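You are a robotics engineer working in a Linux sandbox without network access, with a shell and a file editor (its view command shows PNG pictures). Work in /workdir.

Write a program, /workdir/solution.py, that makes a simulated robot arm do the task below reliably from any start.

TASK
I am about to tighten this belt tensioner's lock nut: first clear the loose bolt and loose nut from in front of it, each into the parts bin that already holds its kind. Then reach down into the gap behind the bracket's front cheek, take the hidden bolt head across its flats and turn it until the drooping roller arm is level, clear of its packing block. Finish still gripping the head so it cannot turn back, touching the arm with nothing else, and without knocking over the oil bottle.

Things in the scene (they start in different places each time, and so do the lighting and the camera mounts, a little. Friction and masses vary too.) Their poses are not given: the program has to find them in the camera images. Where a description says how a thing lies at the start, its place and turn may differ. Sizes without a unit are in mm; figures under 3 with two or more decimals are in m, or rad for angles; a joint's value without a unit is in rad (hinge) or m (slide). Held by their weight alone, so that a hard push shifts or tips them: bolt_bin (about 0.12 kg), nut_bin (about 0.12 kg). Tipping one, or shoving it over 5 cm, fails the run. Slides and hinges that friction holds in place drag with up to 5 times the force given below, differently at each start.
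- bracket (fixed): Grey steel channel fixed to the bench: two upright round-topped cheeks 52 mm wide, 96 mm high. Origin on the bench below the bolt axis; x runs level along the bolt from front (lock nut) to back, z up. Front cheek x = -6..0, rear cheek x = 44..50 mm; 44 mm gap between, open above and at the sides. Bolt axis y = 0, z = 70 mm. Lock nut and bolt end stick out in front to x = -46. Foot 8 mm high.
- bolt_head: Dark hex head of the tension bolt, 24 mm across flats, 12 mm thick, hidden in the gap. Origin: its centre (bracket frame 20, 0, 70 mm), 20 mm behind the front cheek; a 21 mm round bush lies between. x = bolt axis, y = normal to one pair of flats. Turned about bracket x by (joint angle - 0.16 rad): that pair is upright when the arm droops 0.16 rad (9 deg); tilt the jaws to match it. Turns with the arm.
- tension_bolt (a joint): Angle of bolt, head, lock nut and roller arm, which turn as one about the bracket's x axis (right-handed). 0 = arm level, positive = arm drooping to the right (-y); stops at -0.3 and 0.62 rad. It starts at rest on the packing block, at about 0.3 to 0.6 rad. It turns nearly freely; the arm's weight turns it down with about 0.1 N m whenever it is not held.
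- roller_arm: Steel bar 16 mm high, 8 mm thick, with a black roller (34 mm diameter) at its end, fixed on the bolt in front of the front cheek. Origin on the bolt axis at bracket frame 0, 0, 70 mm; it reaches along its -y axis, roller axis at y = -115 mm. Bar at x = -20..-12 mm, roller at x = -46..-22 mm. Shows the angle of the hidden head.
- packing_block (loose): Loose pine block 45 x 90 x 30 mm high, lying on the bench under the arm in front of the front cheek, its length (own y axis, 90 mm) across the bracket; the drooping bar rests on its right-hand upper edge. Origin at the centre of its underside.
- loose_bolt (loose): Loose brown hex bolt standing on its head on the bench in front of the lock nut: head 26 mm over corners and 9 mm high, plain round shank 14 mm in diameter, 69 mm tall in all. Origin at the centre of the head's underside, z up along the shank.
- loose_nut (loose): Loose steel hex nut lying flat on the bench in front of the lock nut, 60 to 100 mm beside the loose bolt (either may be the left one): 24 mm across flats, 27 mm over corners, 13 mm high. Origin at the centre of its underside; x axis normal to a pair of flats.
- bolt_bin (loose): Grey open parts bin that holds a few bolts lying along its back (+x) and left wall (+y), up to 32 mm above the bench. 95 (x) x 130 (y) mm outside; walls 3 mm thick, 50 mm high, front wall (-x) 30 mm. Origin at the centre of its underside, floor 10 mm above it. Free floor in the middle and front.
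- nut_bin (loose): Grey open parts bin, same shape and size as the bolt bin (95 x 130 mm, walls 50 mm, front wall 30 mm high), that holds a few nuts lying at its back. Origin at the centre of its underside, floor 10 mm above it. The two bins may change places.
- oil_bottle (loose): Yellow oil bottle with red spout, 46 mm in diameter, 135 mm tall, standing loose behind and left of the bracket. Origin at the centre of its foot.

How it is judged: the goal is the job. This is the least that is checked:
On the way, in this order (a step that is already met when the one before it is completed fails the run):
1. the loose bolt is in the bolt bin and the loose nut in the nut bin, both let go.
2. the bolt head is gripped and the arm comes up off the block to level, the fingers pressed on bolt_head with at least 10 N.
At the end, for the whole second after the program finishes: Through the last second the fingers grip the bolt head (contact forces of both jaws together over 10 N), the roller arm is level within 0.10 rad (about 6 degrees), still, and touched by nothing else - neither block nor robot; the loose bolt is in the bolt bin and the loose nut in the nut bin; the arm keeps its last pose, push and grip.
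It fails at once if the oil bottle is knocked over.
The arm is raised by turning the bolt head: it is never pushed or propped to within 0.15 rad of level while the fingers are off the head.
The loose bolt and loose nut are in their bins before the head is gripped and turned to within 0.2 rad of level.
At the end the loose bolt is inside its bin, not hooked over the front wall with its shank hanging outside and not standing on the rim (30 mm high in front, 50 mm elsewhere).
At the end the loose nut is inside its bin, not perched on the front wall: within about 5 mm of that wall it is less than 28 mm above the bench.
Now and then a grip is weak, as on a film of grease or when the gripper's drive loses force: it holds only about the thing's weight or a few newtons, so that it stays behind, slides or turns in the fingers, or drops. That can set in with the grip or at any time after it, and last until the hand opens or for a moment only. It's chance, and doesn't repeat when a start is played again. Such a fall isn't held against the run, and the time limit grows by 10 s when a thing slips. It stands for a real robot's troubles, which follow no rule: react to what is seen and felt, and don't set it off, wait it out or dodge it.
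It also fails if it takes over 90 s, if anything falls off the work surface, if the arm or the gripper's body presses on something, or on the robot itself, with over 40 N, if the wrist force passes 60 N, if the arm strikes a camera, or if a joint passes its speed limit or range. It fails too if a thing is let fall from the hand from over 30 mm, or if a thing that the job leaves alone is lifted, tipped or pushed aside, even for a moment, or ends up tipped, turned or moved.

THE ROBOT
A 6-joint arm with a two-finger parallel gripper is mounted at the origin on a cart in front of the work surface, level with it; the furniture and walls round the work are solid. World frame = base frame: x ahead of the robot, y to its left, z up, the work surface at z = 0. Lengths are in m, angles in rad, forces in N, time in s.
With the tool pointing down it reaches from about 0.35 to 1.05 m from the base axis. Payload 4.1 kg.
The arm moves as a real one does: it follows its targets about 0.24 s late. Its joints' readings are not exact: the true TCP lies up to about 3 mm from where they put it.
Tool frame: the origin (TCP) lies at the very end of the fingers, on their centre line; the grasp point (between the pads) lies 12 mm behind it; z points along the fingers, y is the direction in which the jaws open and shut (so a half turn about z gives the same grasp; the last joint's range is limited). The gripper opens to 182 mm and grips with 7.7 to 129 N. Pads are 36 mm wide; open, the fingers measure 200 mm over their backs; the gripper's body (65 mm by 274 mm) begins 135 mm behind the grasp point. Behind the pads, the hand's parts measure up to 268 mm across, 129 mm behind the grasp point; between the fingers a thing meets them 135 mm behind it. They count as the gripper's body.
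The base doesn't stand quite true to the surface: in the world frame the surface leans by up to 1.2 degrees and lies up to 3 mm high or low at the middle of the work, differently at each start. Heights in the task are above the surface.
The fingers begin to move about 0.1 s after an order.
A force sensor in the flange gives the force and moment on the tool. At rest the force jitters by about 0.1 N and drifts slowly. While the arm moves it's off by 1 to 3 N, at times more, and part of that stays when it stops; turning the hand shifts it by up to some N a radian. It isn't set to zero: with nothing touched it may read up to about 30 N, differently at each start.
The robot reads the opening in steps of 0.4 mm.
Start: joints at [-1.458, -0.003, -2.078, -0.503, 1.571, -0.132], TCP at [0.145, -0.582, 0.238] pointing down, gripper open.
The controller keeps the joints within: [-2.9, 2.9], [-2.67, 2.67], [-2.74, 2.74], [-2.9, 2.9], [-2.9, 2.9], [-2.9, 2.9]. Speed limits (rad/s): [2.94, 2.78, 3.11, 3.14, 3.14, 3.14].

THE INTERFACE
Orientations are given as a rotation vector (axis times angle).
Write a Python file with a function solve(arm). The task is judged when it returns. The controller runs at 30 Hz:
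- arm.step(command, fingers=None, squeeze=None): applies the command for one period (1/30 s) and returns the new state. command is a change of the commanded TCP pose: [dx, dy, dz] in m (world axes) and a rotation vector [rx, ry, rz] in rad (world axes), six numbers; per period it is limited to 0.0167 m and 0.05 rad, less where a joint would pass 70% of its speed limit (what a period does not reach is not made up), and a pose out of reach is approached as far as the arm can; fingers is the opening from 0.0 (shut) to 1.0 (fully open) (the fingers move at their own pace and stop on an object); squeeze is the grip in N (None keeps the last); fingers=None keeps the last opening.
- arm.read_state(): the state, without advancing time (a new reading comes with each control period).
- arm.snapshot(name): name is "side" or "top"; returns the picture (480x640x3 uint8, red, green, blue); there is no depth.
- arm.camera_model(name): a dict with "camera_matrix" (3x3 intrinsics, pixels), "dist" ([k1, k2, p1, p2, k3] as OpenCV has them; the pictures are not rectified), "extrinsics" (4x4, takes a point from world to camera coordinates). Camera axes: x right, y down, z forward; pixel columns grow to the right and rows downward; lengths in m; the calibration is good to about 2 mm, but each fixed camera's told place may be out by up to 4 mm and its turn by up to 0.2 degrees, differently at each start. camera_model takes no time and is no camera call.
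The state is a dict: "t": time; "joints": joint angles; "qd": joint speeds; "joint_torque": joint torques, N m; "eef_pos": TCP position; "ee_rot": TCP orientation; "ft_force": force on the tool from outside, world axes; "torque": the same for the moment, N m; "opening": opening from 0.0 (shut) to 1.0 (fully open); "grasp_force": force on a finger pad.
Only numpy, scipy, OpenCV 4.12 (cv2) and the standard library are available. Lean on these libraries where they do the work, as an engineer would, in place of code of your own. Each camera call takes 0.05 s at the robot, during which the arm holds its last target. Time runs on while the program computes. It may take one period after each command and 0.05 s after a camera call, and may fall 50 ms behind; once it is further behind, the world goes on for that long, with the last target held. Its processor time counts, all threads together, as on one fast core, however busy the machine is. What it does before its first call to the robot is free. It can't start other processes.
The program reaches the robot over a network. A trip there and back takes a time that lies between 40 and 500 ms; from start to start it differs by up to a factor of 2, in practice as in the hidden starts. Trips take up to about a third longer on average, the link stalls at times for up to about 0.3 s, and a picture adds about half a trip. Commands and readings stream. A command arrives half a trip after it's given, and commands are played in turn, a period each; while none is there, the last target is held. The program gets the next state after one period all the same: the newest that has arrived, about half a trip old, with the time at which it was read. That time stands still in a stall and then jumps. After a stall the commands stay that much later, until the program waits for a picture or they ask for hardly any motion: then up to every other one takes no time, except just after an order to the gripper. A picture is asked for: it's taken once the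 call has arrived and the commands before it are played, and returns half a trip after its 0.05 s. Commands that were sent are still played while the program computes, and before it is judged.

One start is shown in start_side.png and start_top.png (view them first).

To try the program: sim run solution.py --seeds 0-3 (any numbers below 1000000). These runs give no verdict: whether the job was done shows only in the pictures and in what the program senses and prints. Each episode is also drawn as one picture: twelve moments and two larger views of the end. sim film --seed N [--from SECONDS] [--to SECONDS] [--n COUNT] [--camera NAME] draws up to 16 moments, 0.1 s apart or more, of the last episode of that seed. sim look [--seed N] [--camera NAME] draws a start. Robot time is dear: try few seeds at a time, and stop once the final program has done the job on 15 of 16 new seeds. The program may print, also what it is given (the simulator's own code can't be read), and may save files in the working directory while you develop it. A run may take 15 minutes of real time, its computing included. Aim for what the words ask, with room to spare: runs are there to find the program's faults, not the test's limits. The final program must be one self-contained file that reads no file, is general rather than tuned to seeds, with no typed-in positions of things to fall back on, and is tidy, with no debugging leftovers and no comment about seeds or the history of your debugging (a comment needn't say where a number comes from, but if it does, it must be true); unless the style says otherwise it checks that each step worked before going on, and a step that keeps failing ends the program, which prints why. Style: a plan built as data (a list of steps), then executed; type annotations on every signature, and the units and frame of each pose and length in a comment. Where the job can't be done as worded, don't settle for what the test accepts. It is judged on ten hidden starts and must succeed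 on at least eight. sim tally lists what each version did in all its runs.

View /workdir/start_side.png

View /workdir/start_top.png

```bash
cd /workdir; ls -la; sim --help; sim run --help; sim look --help; sim film --help; nproc; python3 -c "import sys,scipy,numpy;print(sys.version,scipy.__version__,numpy.__version__)"
```

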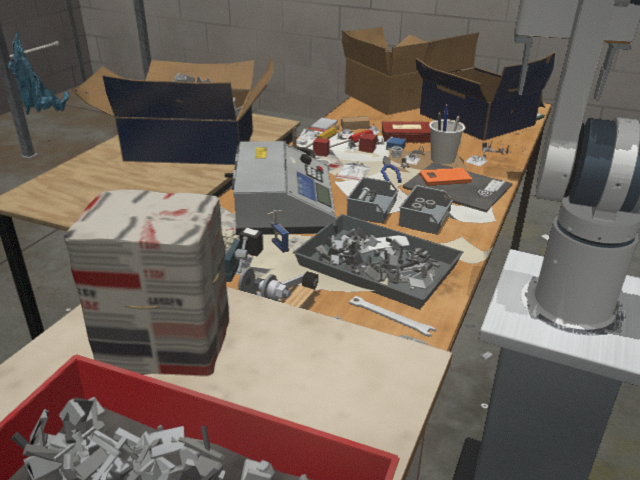

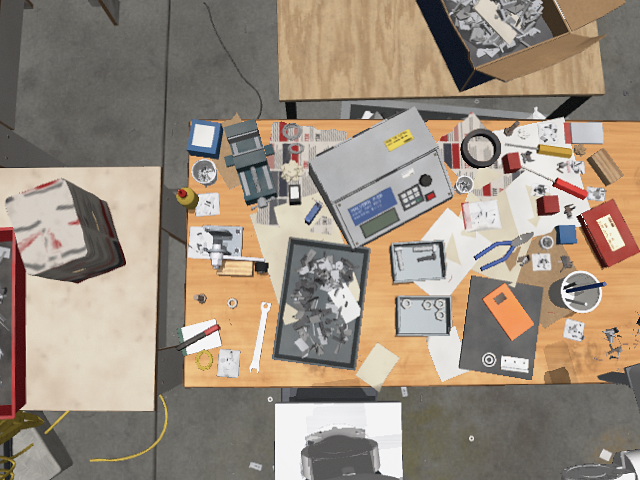

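```text
total 988
drwxr-xr-x  3 agent agent   4096 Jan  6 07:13 .
drwxr-xr-x 23 root  root    4096 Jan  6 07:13 ..
drwxr-xr-x  2 agent agent   4096 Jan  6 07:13 pics
-rw-r--r--  1 agent agent 514647 Jan  1  1970 start_side.png
-rw-r--r--  1 agent agent 480864 Jan  1  1970 start_top.png
usage: sim [-h] {run,look,film,tally} ...

positional arguments:
  {run,look,film,tally}

options:
  -h, --help            show this help message and exit
usage: sim run [-h] [--seeds SEEDS] [--film] program

positional arguments:
  program

options:
  -h, --help     show this help message and exit
  --seeds SEEDS
  --film
usage: sim look [-h] [--seed SEED] [--camera CAMERA]

options:
  -h, --help       show this help message and exit
  --seed SEED
  --camera CAMERA
usage: sim film [-h] [--seed SEED] [--from START] [--to STOP] [--n N]
                [--camera CAMERA]

options:
  -h, --help       show this help message and exit
  --seed SEED
  --from START
  --to STOP
  --n N
  --camera CAMERA
4
3.13.15 (main, Aug  5 2026, 12:25:43) [GCC 15.3.0] 1.16.1 2.3.5
```

```bash
cd /workdir; mkdir -p data; cat > grab.py <<'E'
import numpy as np, cv2, time, os, pickle
def solve(arm):
    s=arm.read_state()
    d={'state':s}
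    for n in ('top','side'):
        d[n]=[arm.snapshot(n) for _ in range(2)]
        d[n+'_m']=arm.camera_model(n)
    k=len(os.listdir('data'))
    pickle.dump(d,open(f'data/g{k}_{int(time.time()*1000)%100000}.pkl','wb'))
    print(s); print(d['top_m']); print(d['side_m']); print(arm.read_state()['t'])
E
sim run grab.py --seeds 0-1; ls data pics; sim look --seed 2; sim look --seed 3 --camera top; ls pics; sim tally
```

```text
seed 0: ran (1.98 s)
  peaks (forces smoothed over 0.04 s; joint_speed as a share of its limit): {'wrist_N': 0.03, 'joint_speed': 0.0}
  printed:
    {'t': 0.0, 'joints': array([-1.45850073, -0.00295932, -2.07835267, -0.50316316,  1.57079763,
           -0.13150866]), 'qd': array([ 0.00103862, -0.00056759, -0.00135913, -0.00085269, -0.00172783,
            0.00027493]), 'joint_torque': array([-1.27761036e-01, -2.83789454e+01,  2.87846211e+01, -6.48247729e+00,
            1.09639698e-02,  1.76902005e-03]), 'eef_pos': array([ 0.14480639, -0.58177822,  0.2377662 ]), 'ee_rot': array([-2.47427724e+00,  1.93419698e+00,  1.57527565e-03]), 'ft_force': array([  8.22410692,  15.72255847, -26.32991498]), 'torque': array([ 0.54368487, -0.02165912,  0.15739276]), 'grasp_force': 0.0, 'opening': 1.0002964426877472}
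    {'camera_matrix': array([[538.80000634,   0.        , 314.26553067],
           [  0.        , 538.80000634, 251.00656949],
           [  0.        ,   0.        ,   1.        ]]), 'dist': array([-0.05293928,  0.        ,  0.        ,  0.        ,  0.        ]), 'extrinsics': array([[ 0.00408118, -0.99995029, -0.0090971 ,  0.08577469],
           [-0.99437095, -0.00309489, -0.10590956,  0.53653223],
           [ 0.10587614,  0.00947813, -0.99433415,  1.33087157],
           [ 0.        ,  0.        ,  0.        ,  1.        ]])}
    {'camera_matrix': array([[615.1845248 ,   0.        , 320.09488029],
           [  0.        , 615.1845248 , 240.5334508 ],
           [  0.        ,   0.        ,   1.        ]]), 'dist': array([0.04489247, 0.        , 0.        , 0.        , 0.        ]), 'extrinsics': array([[-0.91252587, -0.40862983, -0.0178379 ,  0.49305413],
           [-0.19072644,  0.46368772, -0.86522663,  0.13551545],
           [ 0.36182863, -0.78613953, -0.50106356,  1.23039653],
           [ 0.        ,  0.        ,  0.        ,  1.        ]])}
    0.6417
seed 1: ran (1.97 s)
  peaks (forces smoothed over 0.04 s; joint_speed as a share of its limit): {'wrist_N': 0.02, 'joint_speed': 0.0}
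  printed:
    {'t': 0.0, 'joints': array([-1.45850932, -0.00294981, -2.07835489, -0.50316625,  1.57078951,
           -0.1314979 ]), 'qd': array([-0.00042471,  0.00039705, -0.00161621,  0.000187  ,  0.00206503,
            0.00164815]), 'joint_torque': array([ 4.88111176e-01, -2.87829492e+01,  2.86349353e+01, -6.46045034e+00,
            5.59018255e-02,  4.01956225e-03]), 'eef_pos': array([ 0.14479875, -0.58177887,  0.23775992]), 'ee_rot': array([-2.47425815e+00,  1.93422061e+00,  1.59386987e-03]), 'ft_force': array([  2.31809384, -15.04878944,  -6.79114393]), 'torque': array([ 0.04038548, -0.01398782,  0.05204393]), 'grasp_force': 0.0, 'opening': 1.0002964426877472}
    {'camera_matrix': array([[538.80000634,   0.        , 314.26553067],
           [  0.        , 538.80000634, 251.00656949],
           [  0.        ,   0.        ,   1.        ]]), 'dist': array([-0.05293928,  0.        ,  0.        ,  0.        ,  0.        ]), 'extrinsics': array([[-0.01921191, -0.999785  ,  0.00780117,  0.07749859],
           [-0.99769975,  0.01866334, -0.0651681 ,  0.50409481],
           [ 0.06500849, -0.00903523, -0.99784381,  1.34765095],
           [ 0.        ,  0.        ,  0.        ,  1.        ]])}
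    {'camera_matrix': array([[615.1845248 ,   0.        , 320.09488029],
           [  0.        , 615.1845248 , 240.5334508 ],
           [  0.        ,   0.        ,   1.        ]]), 'dist': array([0.04489247, 0.        , 0.        , 0.        , 0.        ]), 'extrinsics': array([[-0.91929077, -0.3934854 ,  0.00858626,  0.48972872],
           [-0.20933559,  0.47035898, -0.85728702,  0.13523007],
           [ 0.3332913 , -0.78989346, -0.51476717,  1.25464494],
           [ 0.        ,  0.        ,  0.        ,  1.        ]])}
    0.625
2 run
data:
g0_61912.pkl
g1_62098.pkl

pics:
picture: /workdir/pics/look_1.png
picture: /workdir/pics/look_2.png
look_1.png
look_2.png
version 1, grab.py: 2 runs, on seeds 0-1; peak wrist force 0 N, highest fall 0 mm, largest shift of a thing to be left alone 0 mm
The program as it stands hasn't run.
```

View /workdir/pics/look_1.png

View /workdir/pics/look_2.png

```bash
cd /workdir; sed -i '/print/d' grab.py; sim run grab.py --seeds 2-11 | grep -c ran; ls -tr data; python3 -c "import matplotlib" ; python3 -c "import mujoco"; pip list 2>/dev/null
```

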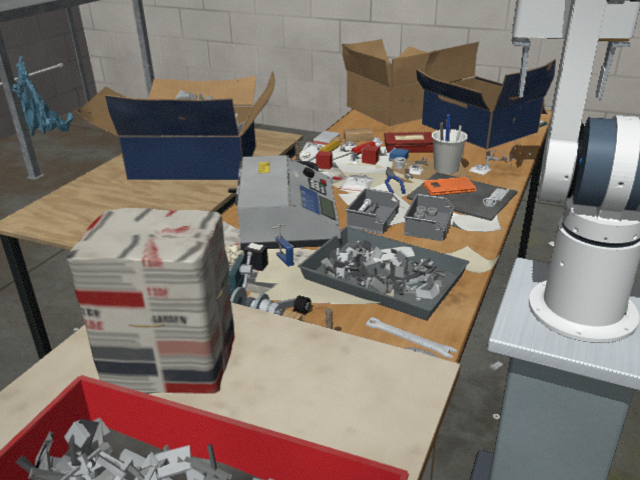

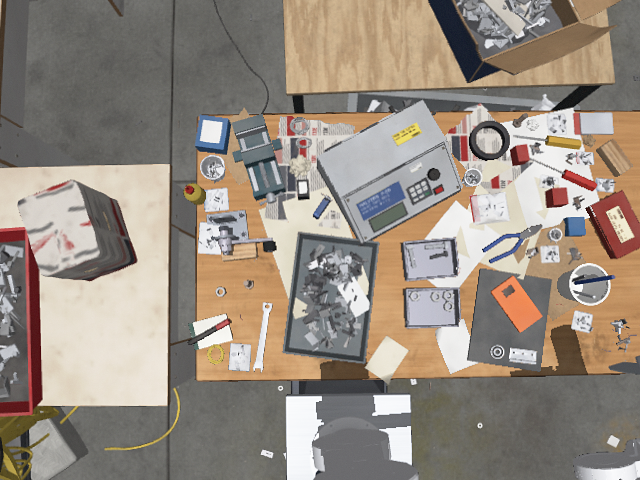

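```text
10
g0_61912.pkl
g1_62098.pkl
g2_81566.pkl
g3_82134.pkl
g4_83960.pkl
g5_83972.pkl
g6_89441.pkl
g7_90974.pkl
g8_91809.pkl
g9_91823.pkl
g10_95821.pkl
g11_96031.pkl
Traceback (most recent call last):
  File "<string>", line 1, in <module>
    import matplotlib
ModuleNotFoundError: No module named 'matplotlib'
```

```bash
cd /workdir; cat > util.py <<'E'
import numpy as np, cv2, glob, pickle, re
def load():
    fs=sorted(glob.glob('data/g*.pkl'),key=lambda f:(int(re.findall(r'g(\d+)_',f)[0]),f))
    return [pickle.load(open(f,'rb')) for f in fs]
def proj(m,P):
    P=np.asarray(P,float); E=m['extrinsics']; c=P@E[:3,:3].T+E[:3,3]
    xy=c[...,:2]/c[...,2:]; r2=(xy**2).sum(-1,keepdims=True); xy=xy*(1+m['dist'][0]*r2)
    K=m['camera_matrix']; return xy*K[0,0]+K[:2,2]
def ortho(im,m,x0,x1,y0,y1,z,res):
    X,Y=np.meshgrid(np.arange(x1,x0,-res),np.arange(y1,y0,-res),indexing='ij')
    uv=proj(m,np.stack([X,Y,X*0+z],-1)).astype(np.float32)
    return cv2.remap(im,uv[...,0],uv[...,1],cv2.INTER_CUBIC)
def save(n,im): cv2.imwrite('pics/'+n,im[...,::-1])
def tile(L,n):
    while len(L)%n: L=L+[L[0]*0]
    return np.vstack([np.hstack(L[i:i+n]) for i in range(0,len(L),n)])
E
python3 -c "
from util import *
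D=load()
for d in D:
  E=d['top_m']['extrinsics'];F=d['side_m']['extrinsics'];print((-E[:3,:3].T@E[:3,3]).round(3),(-F[:3,:3].T@F[:3,3]).round(3), np.abs(d['top'][0].astype(float)-d['top'][1]).mean())
save('a.png',tile([ortho(d['top'][0],d['top_m'],0.32,0.72,0.17,0.43,0,0.0007) for d in D[:10]],5))
save('b.png',tile([ortho(d['top'][0],d['top_m'],0.27,0.62,-0.32,-0.06,0,0.0007) for d in D[:10]],5))
save('c.png',tile([cv2.resize(d['side'][0][220:370,200:400],None,fx=3,fy=3,interpolation=cv2.INTER_CUBIC) for d in D[:9]],3))
"
```

View /workdir/pics/a.png

View /workdir/pics/b.png

View /workdir/pics/c.png

```text
[0.417 0.08  1.377] [0.06  1.12  0.758] 1.1286197916666667
[0.392 0.075 1.381] [0.031 1.106 0.743] 1.1222819010416667
[0.366 0.064 1.392] [0.015 1.105 0.736] 1.1293869357638888
[0.374 0.053 1.401] [0.05  1.103 0.758] 1.1219943576388889
[0.37  0.054 1.401] [0.06  1.097 0.753] 1.1444379340277777
[0.412 0.082 1.377] [0.046 1.124 0.757] 1.1466319444444444
[0.398 0.054 1.406] [0.045 1.105 0.764] 1.122468532986111
[0.383 0.066 1.372] [0.026 1.082 0.734] 1.1361414930555556
[0.385 0.082 1.399] [0.059 1.099 0.734] 1.1311143663194445
[0.378 0.088 1.393] [0.065 1.125 0.745] 1.1445779079861111
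[0.401 0.065 1.408] [0.055 1.127 0.743] 1.121708984375
[0.361 0.085 1.368] [0.029 1.116 0.718] 1.1112196180555556
```

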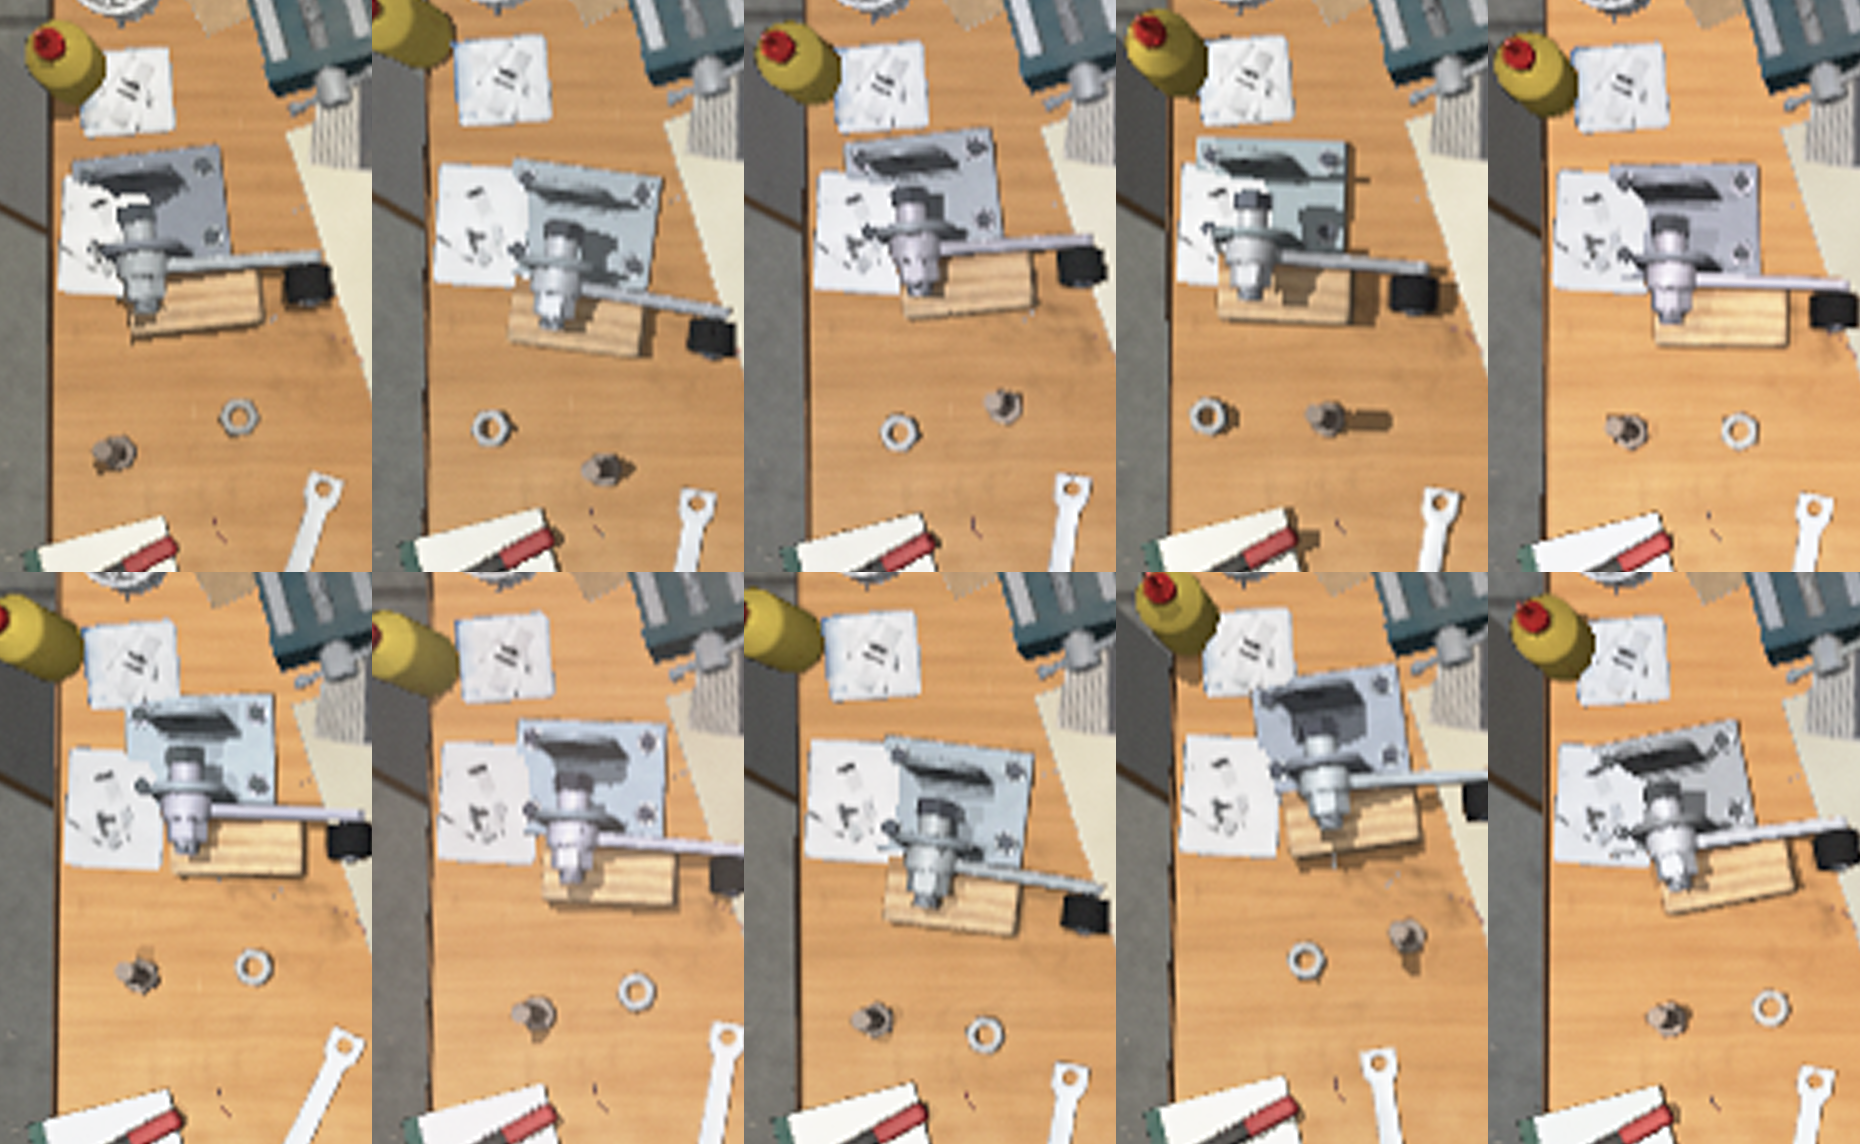

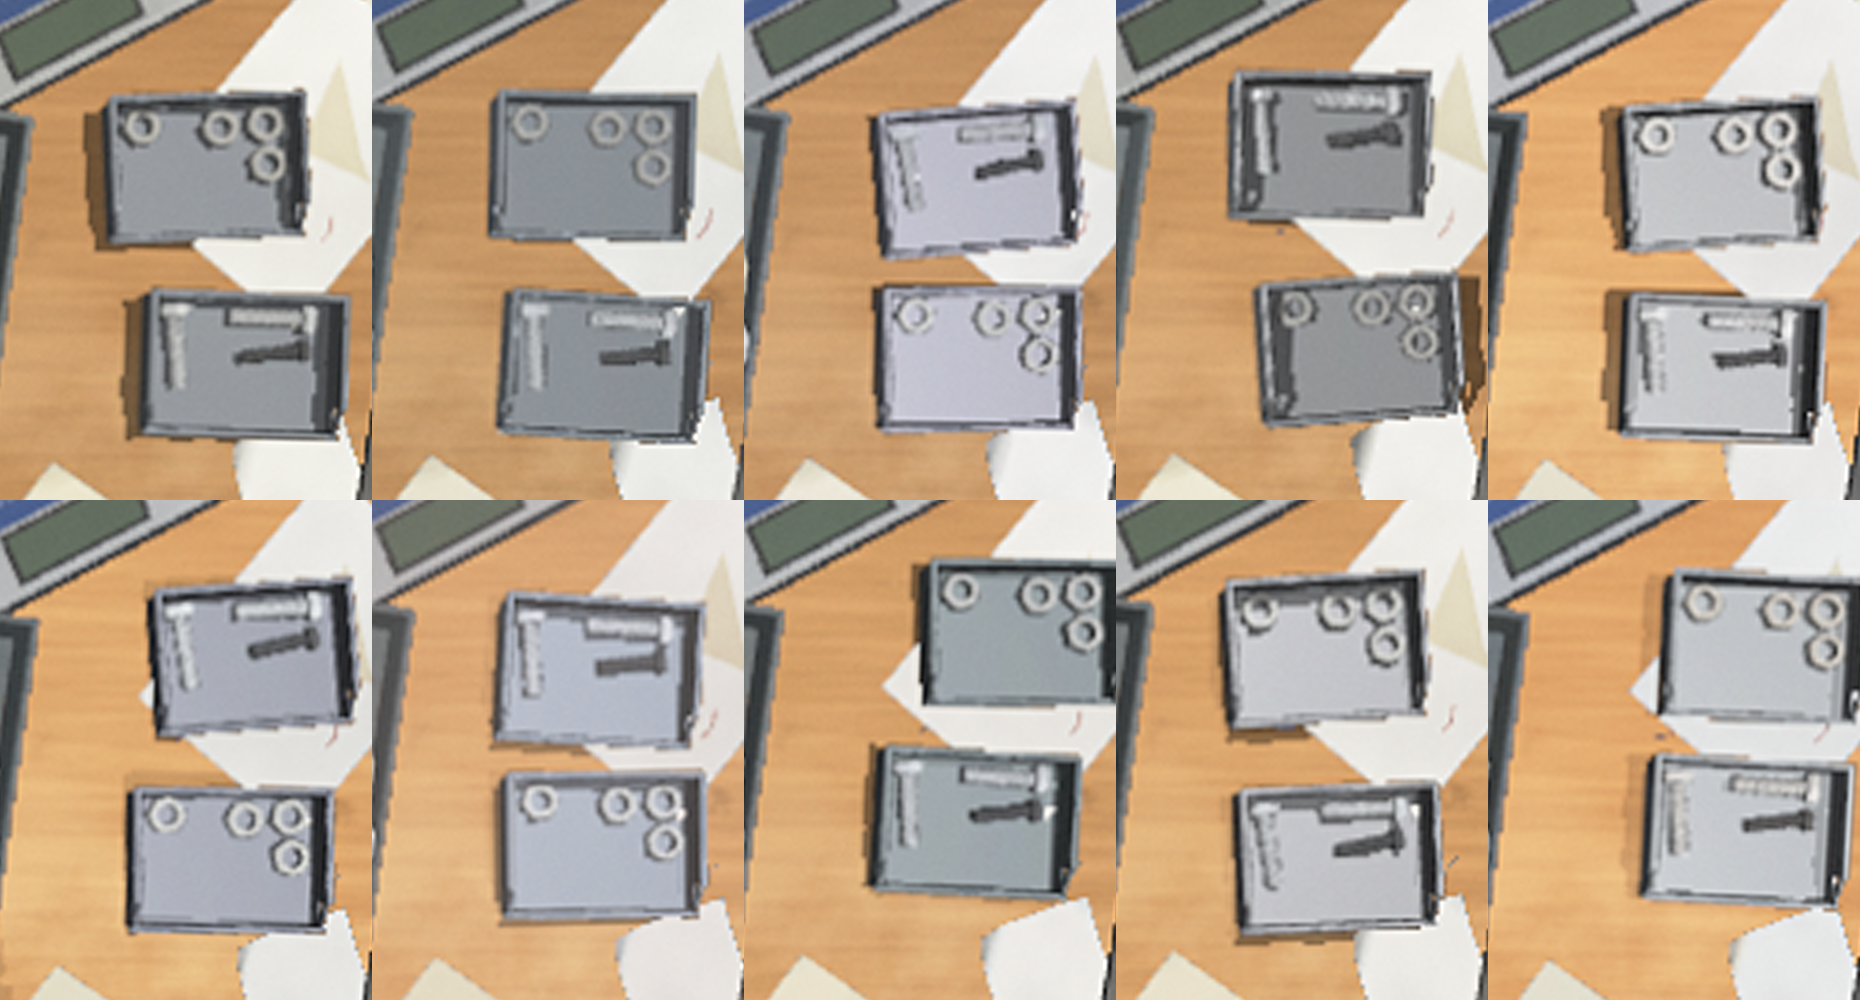

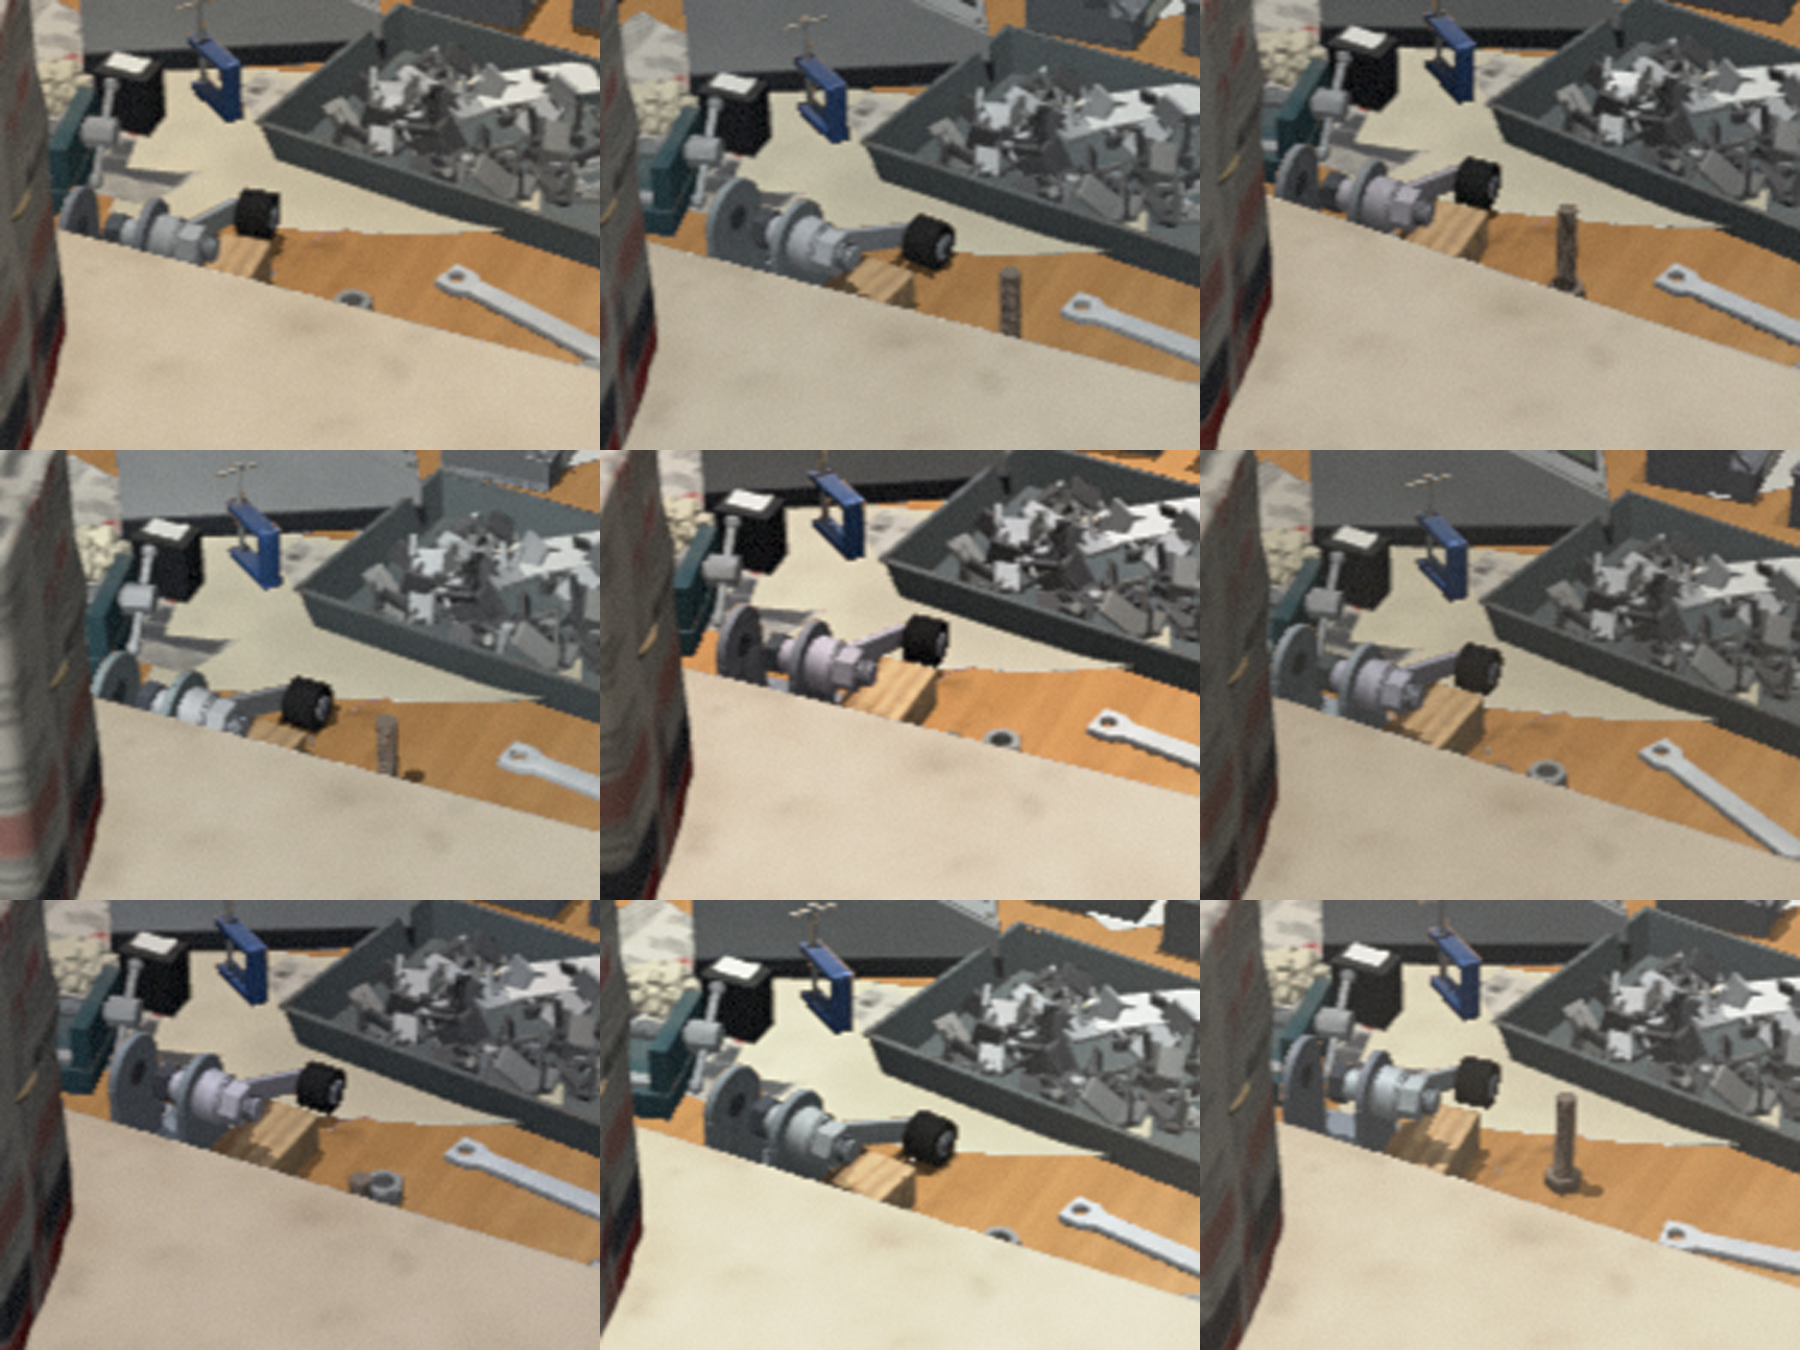

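```bash
cd /workdir; python3 -c "
from util import *
D=load()
d=D[1]
save('a.png',np.hstack([cv2.resize(d[n][0],None,fx=1.5,fy=1.5,interpolation=cv2.INTER_CUBIC) for n in ('top','side')]))
L=[]
for d in D[:12]:
  u,v=proj(d['top_m'],[0.53,0.305,0.05]).astype(int)
  L.append(cv2.resize(((d['top'][0]/2+d['top'][1]/2).astype('uint8'))[v-36:v+36,u-42:u+48],None,fx=5.5,fy=5.5,interpolation=cv2.INTER_LANCZOS4))
save('b.png',tile(L,4))
"
```

View /workdir/pics/a.png

View /workdir/pics/b.png

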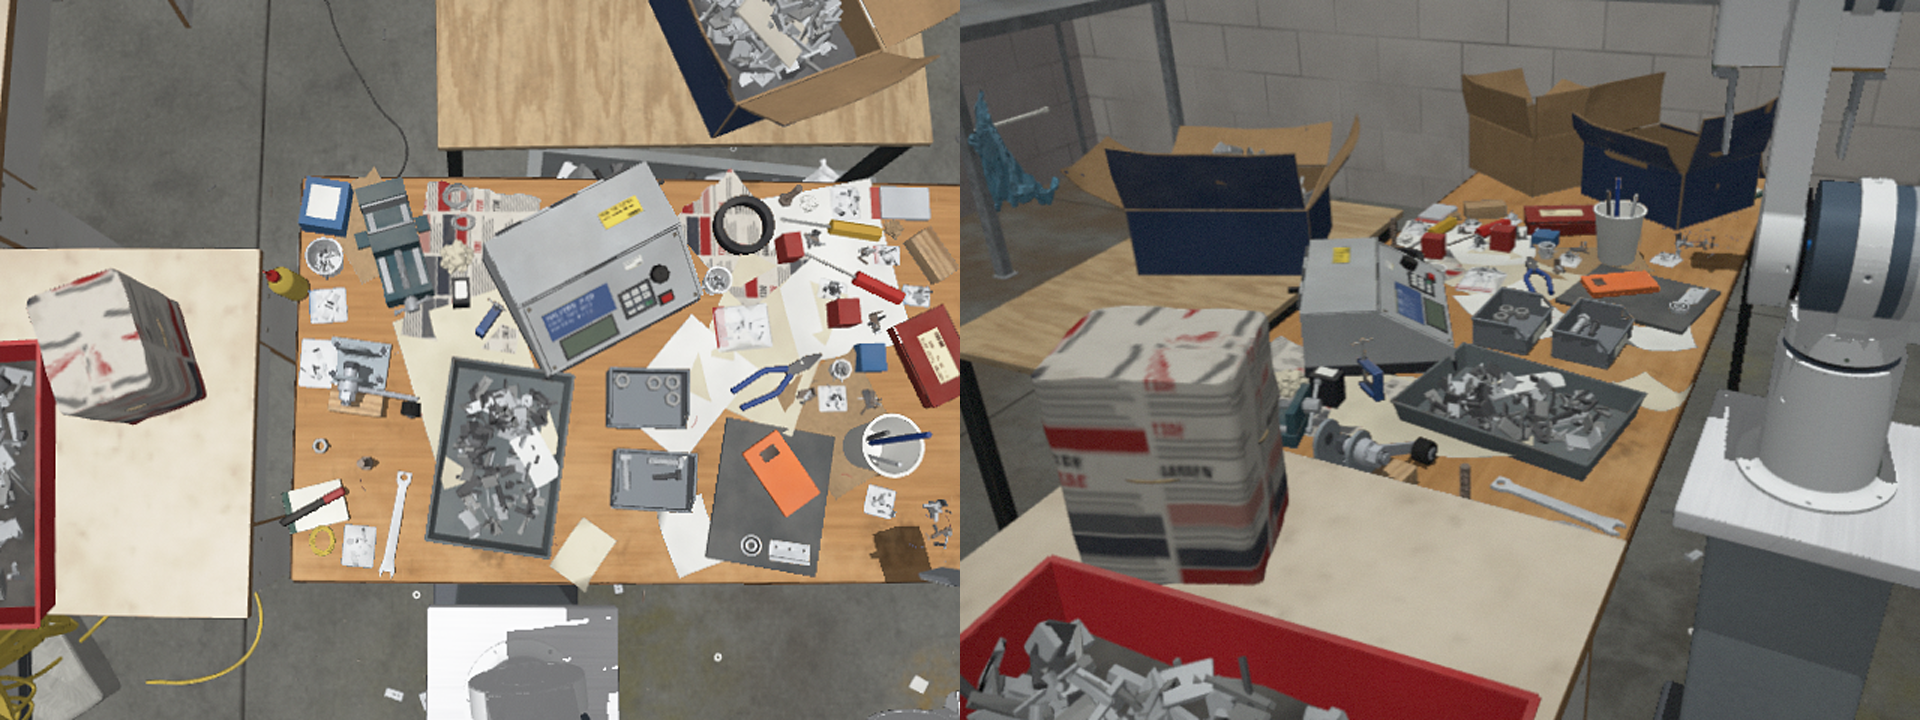

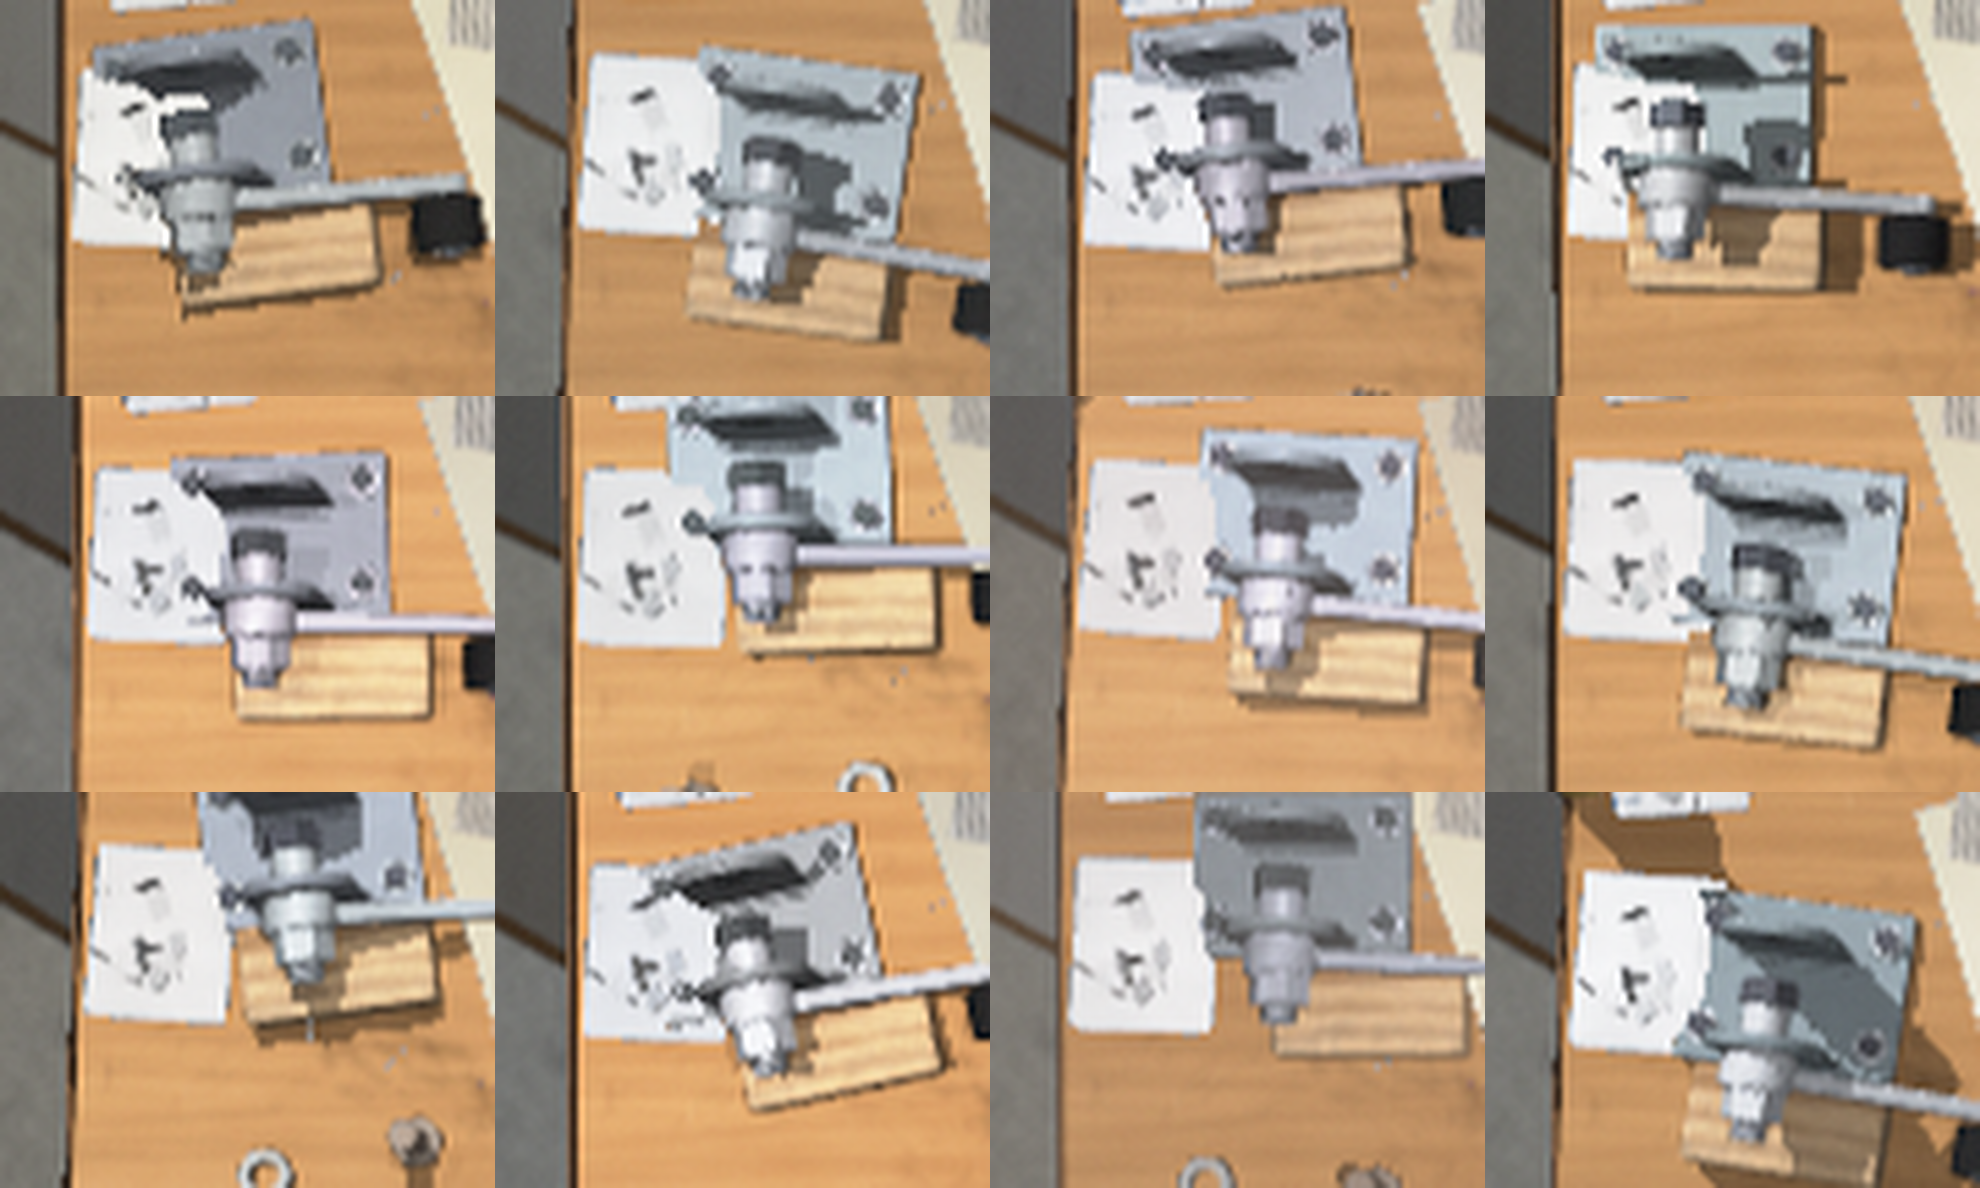

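```bash
cd /workdir; cat >> util.py <<'E'
def ray(m,uv):
    n=cv2.undistortPoints(np.array([[uv]],float),m['camera_matrix'],m['dist'])[0,0]
    E=m['extrinsics'];R=E[:3,:3]; d=R.T@np.r_[n,1]; return -R.T@E[:3,3], d/np.linalg.norm(d)
def tri(d,a,b):
    o1,d1=ray(d['top_m'],a);o2,d2=ray(d['side_m'],b)
    t=np.linalg.lstsq(np.c_[d1,-d2],o2-o1,rcond=None)[0];p=o1+t[0]*d1;q=o2+t[1]*d2
    return ((p+q)/2).round(3),np.linalg.norm(p-q).round(4)
def onz(m,uv,z):
    o,d=ray(m,uv);return o+d*(z-o[2])/d[2]
E
python3 -c "
from util import *
d=load()[1]
f=lambda a,b:print(tri(d,np.array(a)/1.5,(np.array(b)-[960,0])/1.5))
f((247,617),(1625,541)) # table corner
f((452,359),(1395,404));f((574,376),(1460,343));f((425,541),(1582,463))
f((618,212),(1341,255))
f((930,435),(1618,180))
f((205,398),(1289,500));f((137,423),(1265,580));f((165,375),(1270,318))
print(onz(d['top_m'],np.array((260,250))/1.5,0.12))
for p in [(305,178),(294,580),(900,580)]:print(onz(d['top_m'],np.array(p)/1.5,0.))
"
```

```text
(array([0.158, 0.422, 0.15 ]), np.float64(0.0031))
(array([0.562, 0.119, 0.025]), np.float64(0.0085))
(array([ 0.54 , -0.084,  0.025]), np.float64(0.0047))
(array([0.265, 0.163, 0.035]), np.float64(0.0044))
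(array([ 0.794, -0.15 ,  0.111]), np.float64(0.0048))
(array([ 0.436, -0.629,  0.133]), np.float64(0.0015))
(array([0.487, 0.495, 0.151]), np.float64(0.0045))
(array([0.447, 0.601, 0.149]), np.float64(0.0062))
(array([0.498, 0.479, 0.351]), np.float64(0.0107))
[0.72999988 0.42755014 0.12      ]
[0.89332539 0.38530132 0.        ]
[0.19321351 0.38578749 0.        ]
[ 0.19432314 -0.64072353  0.        ]
```

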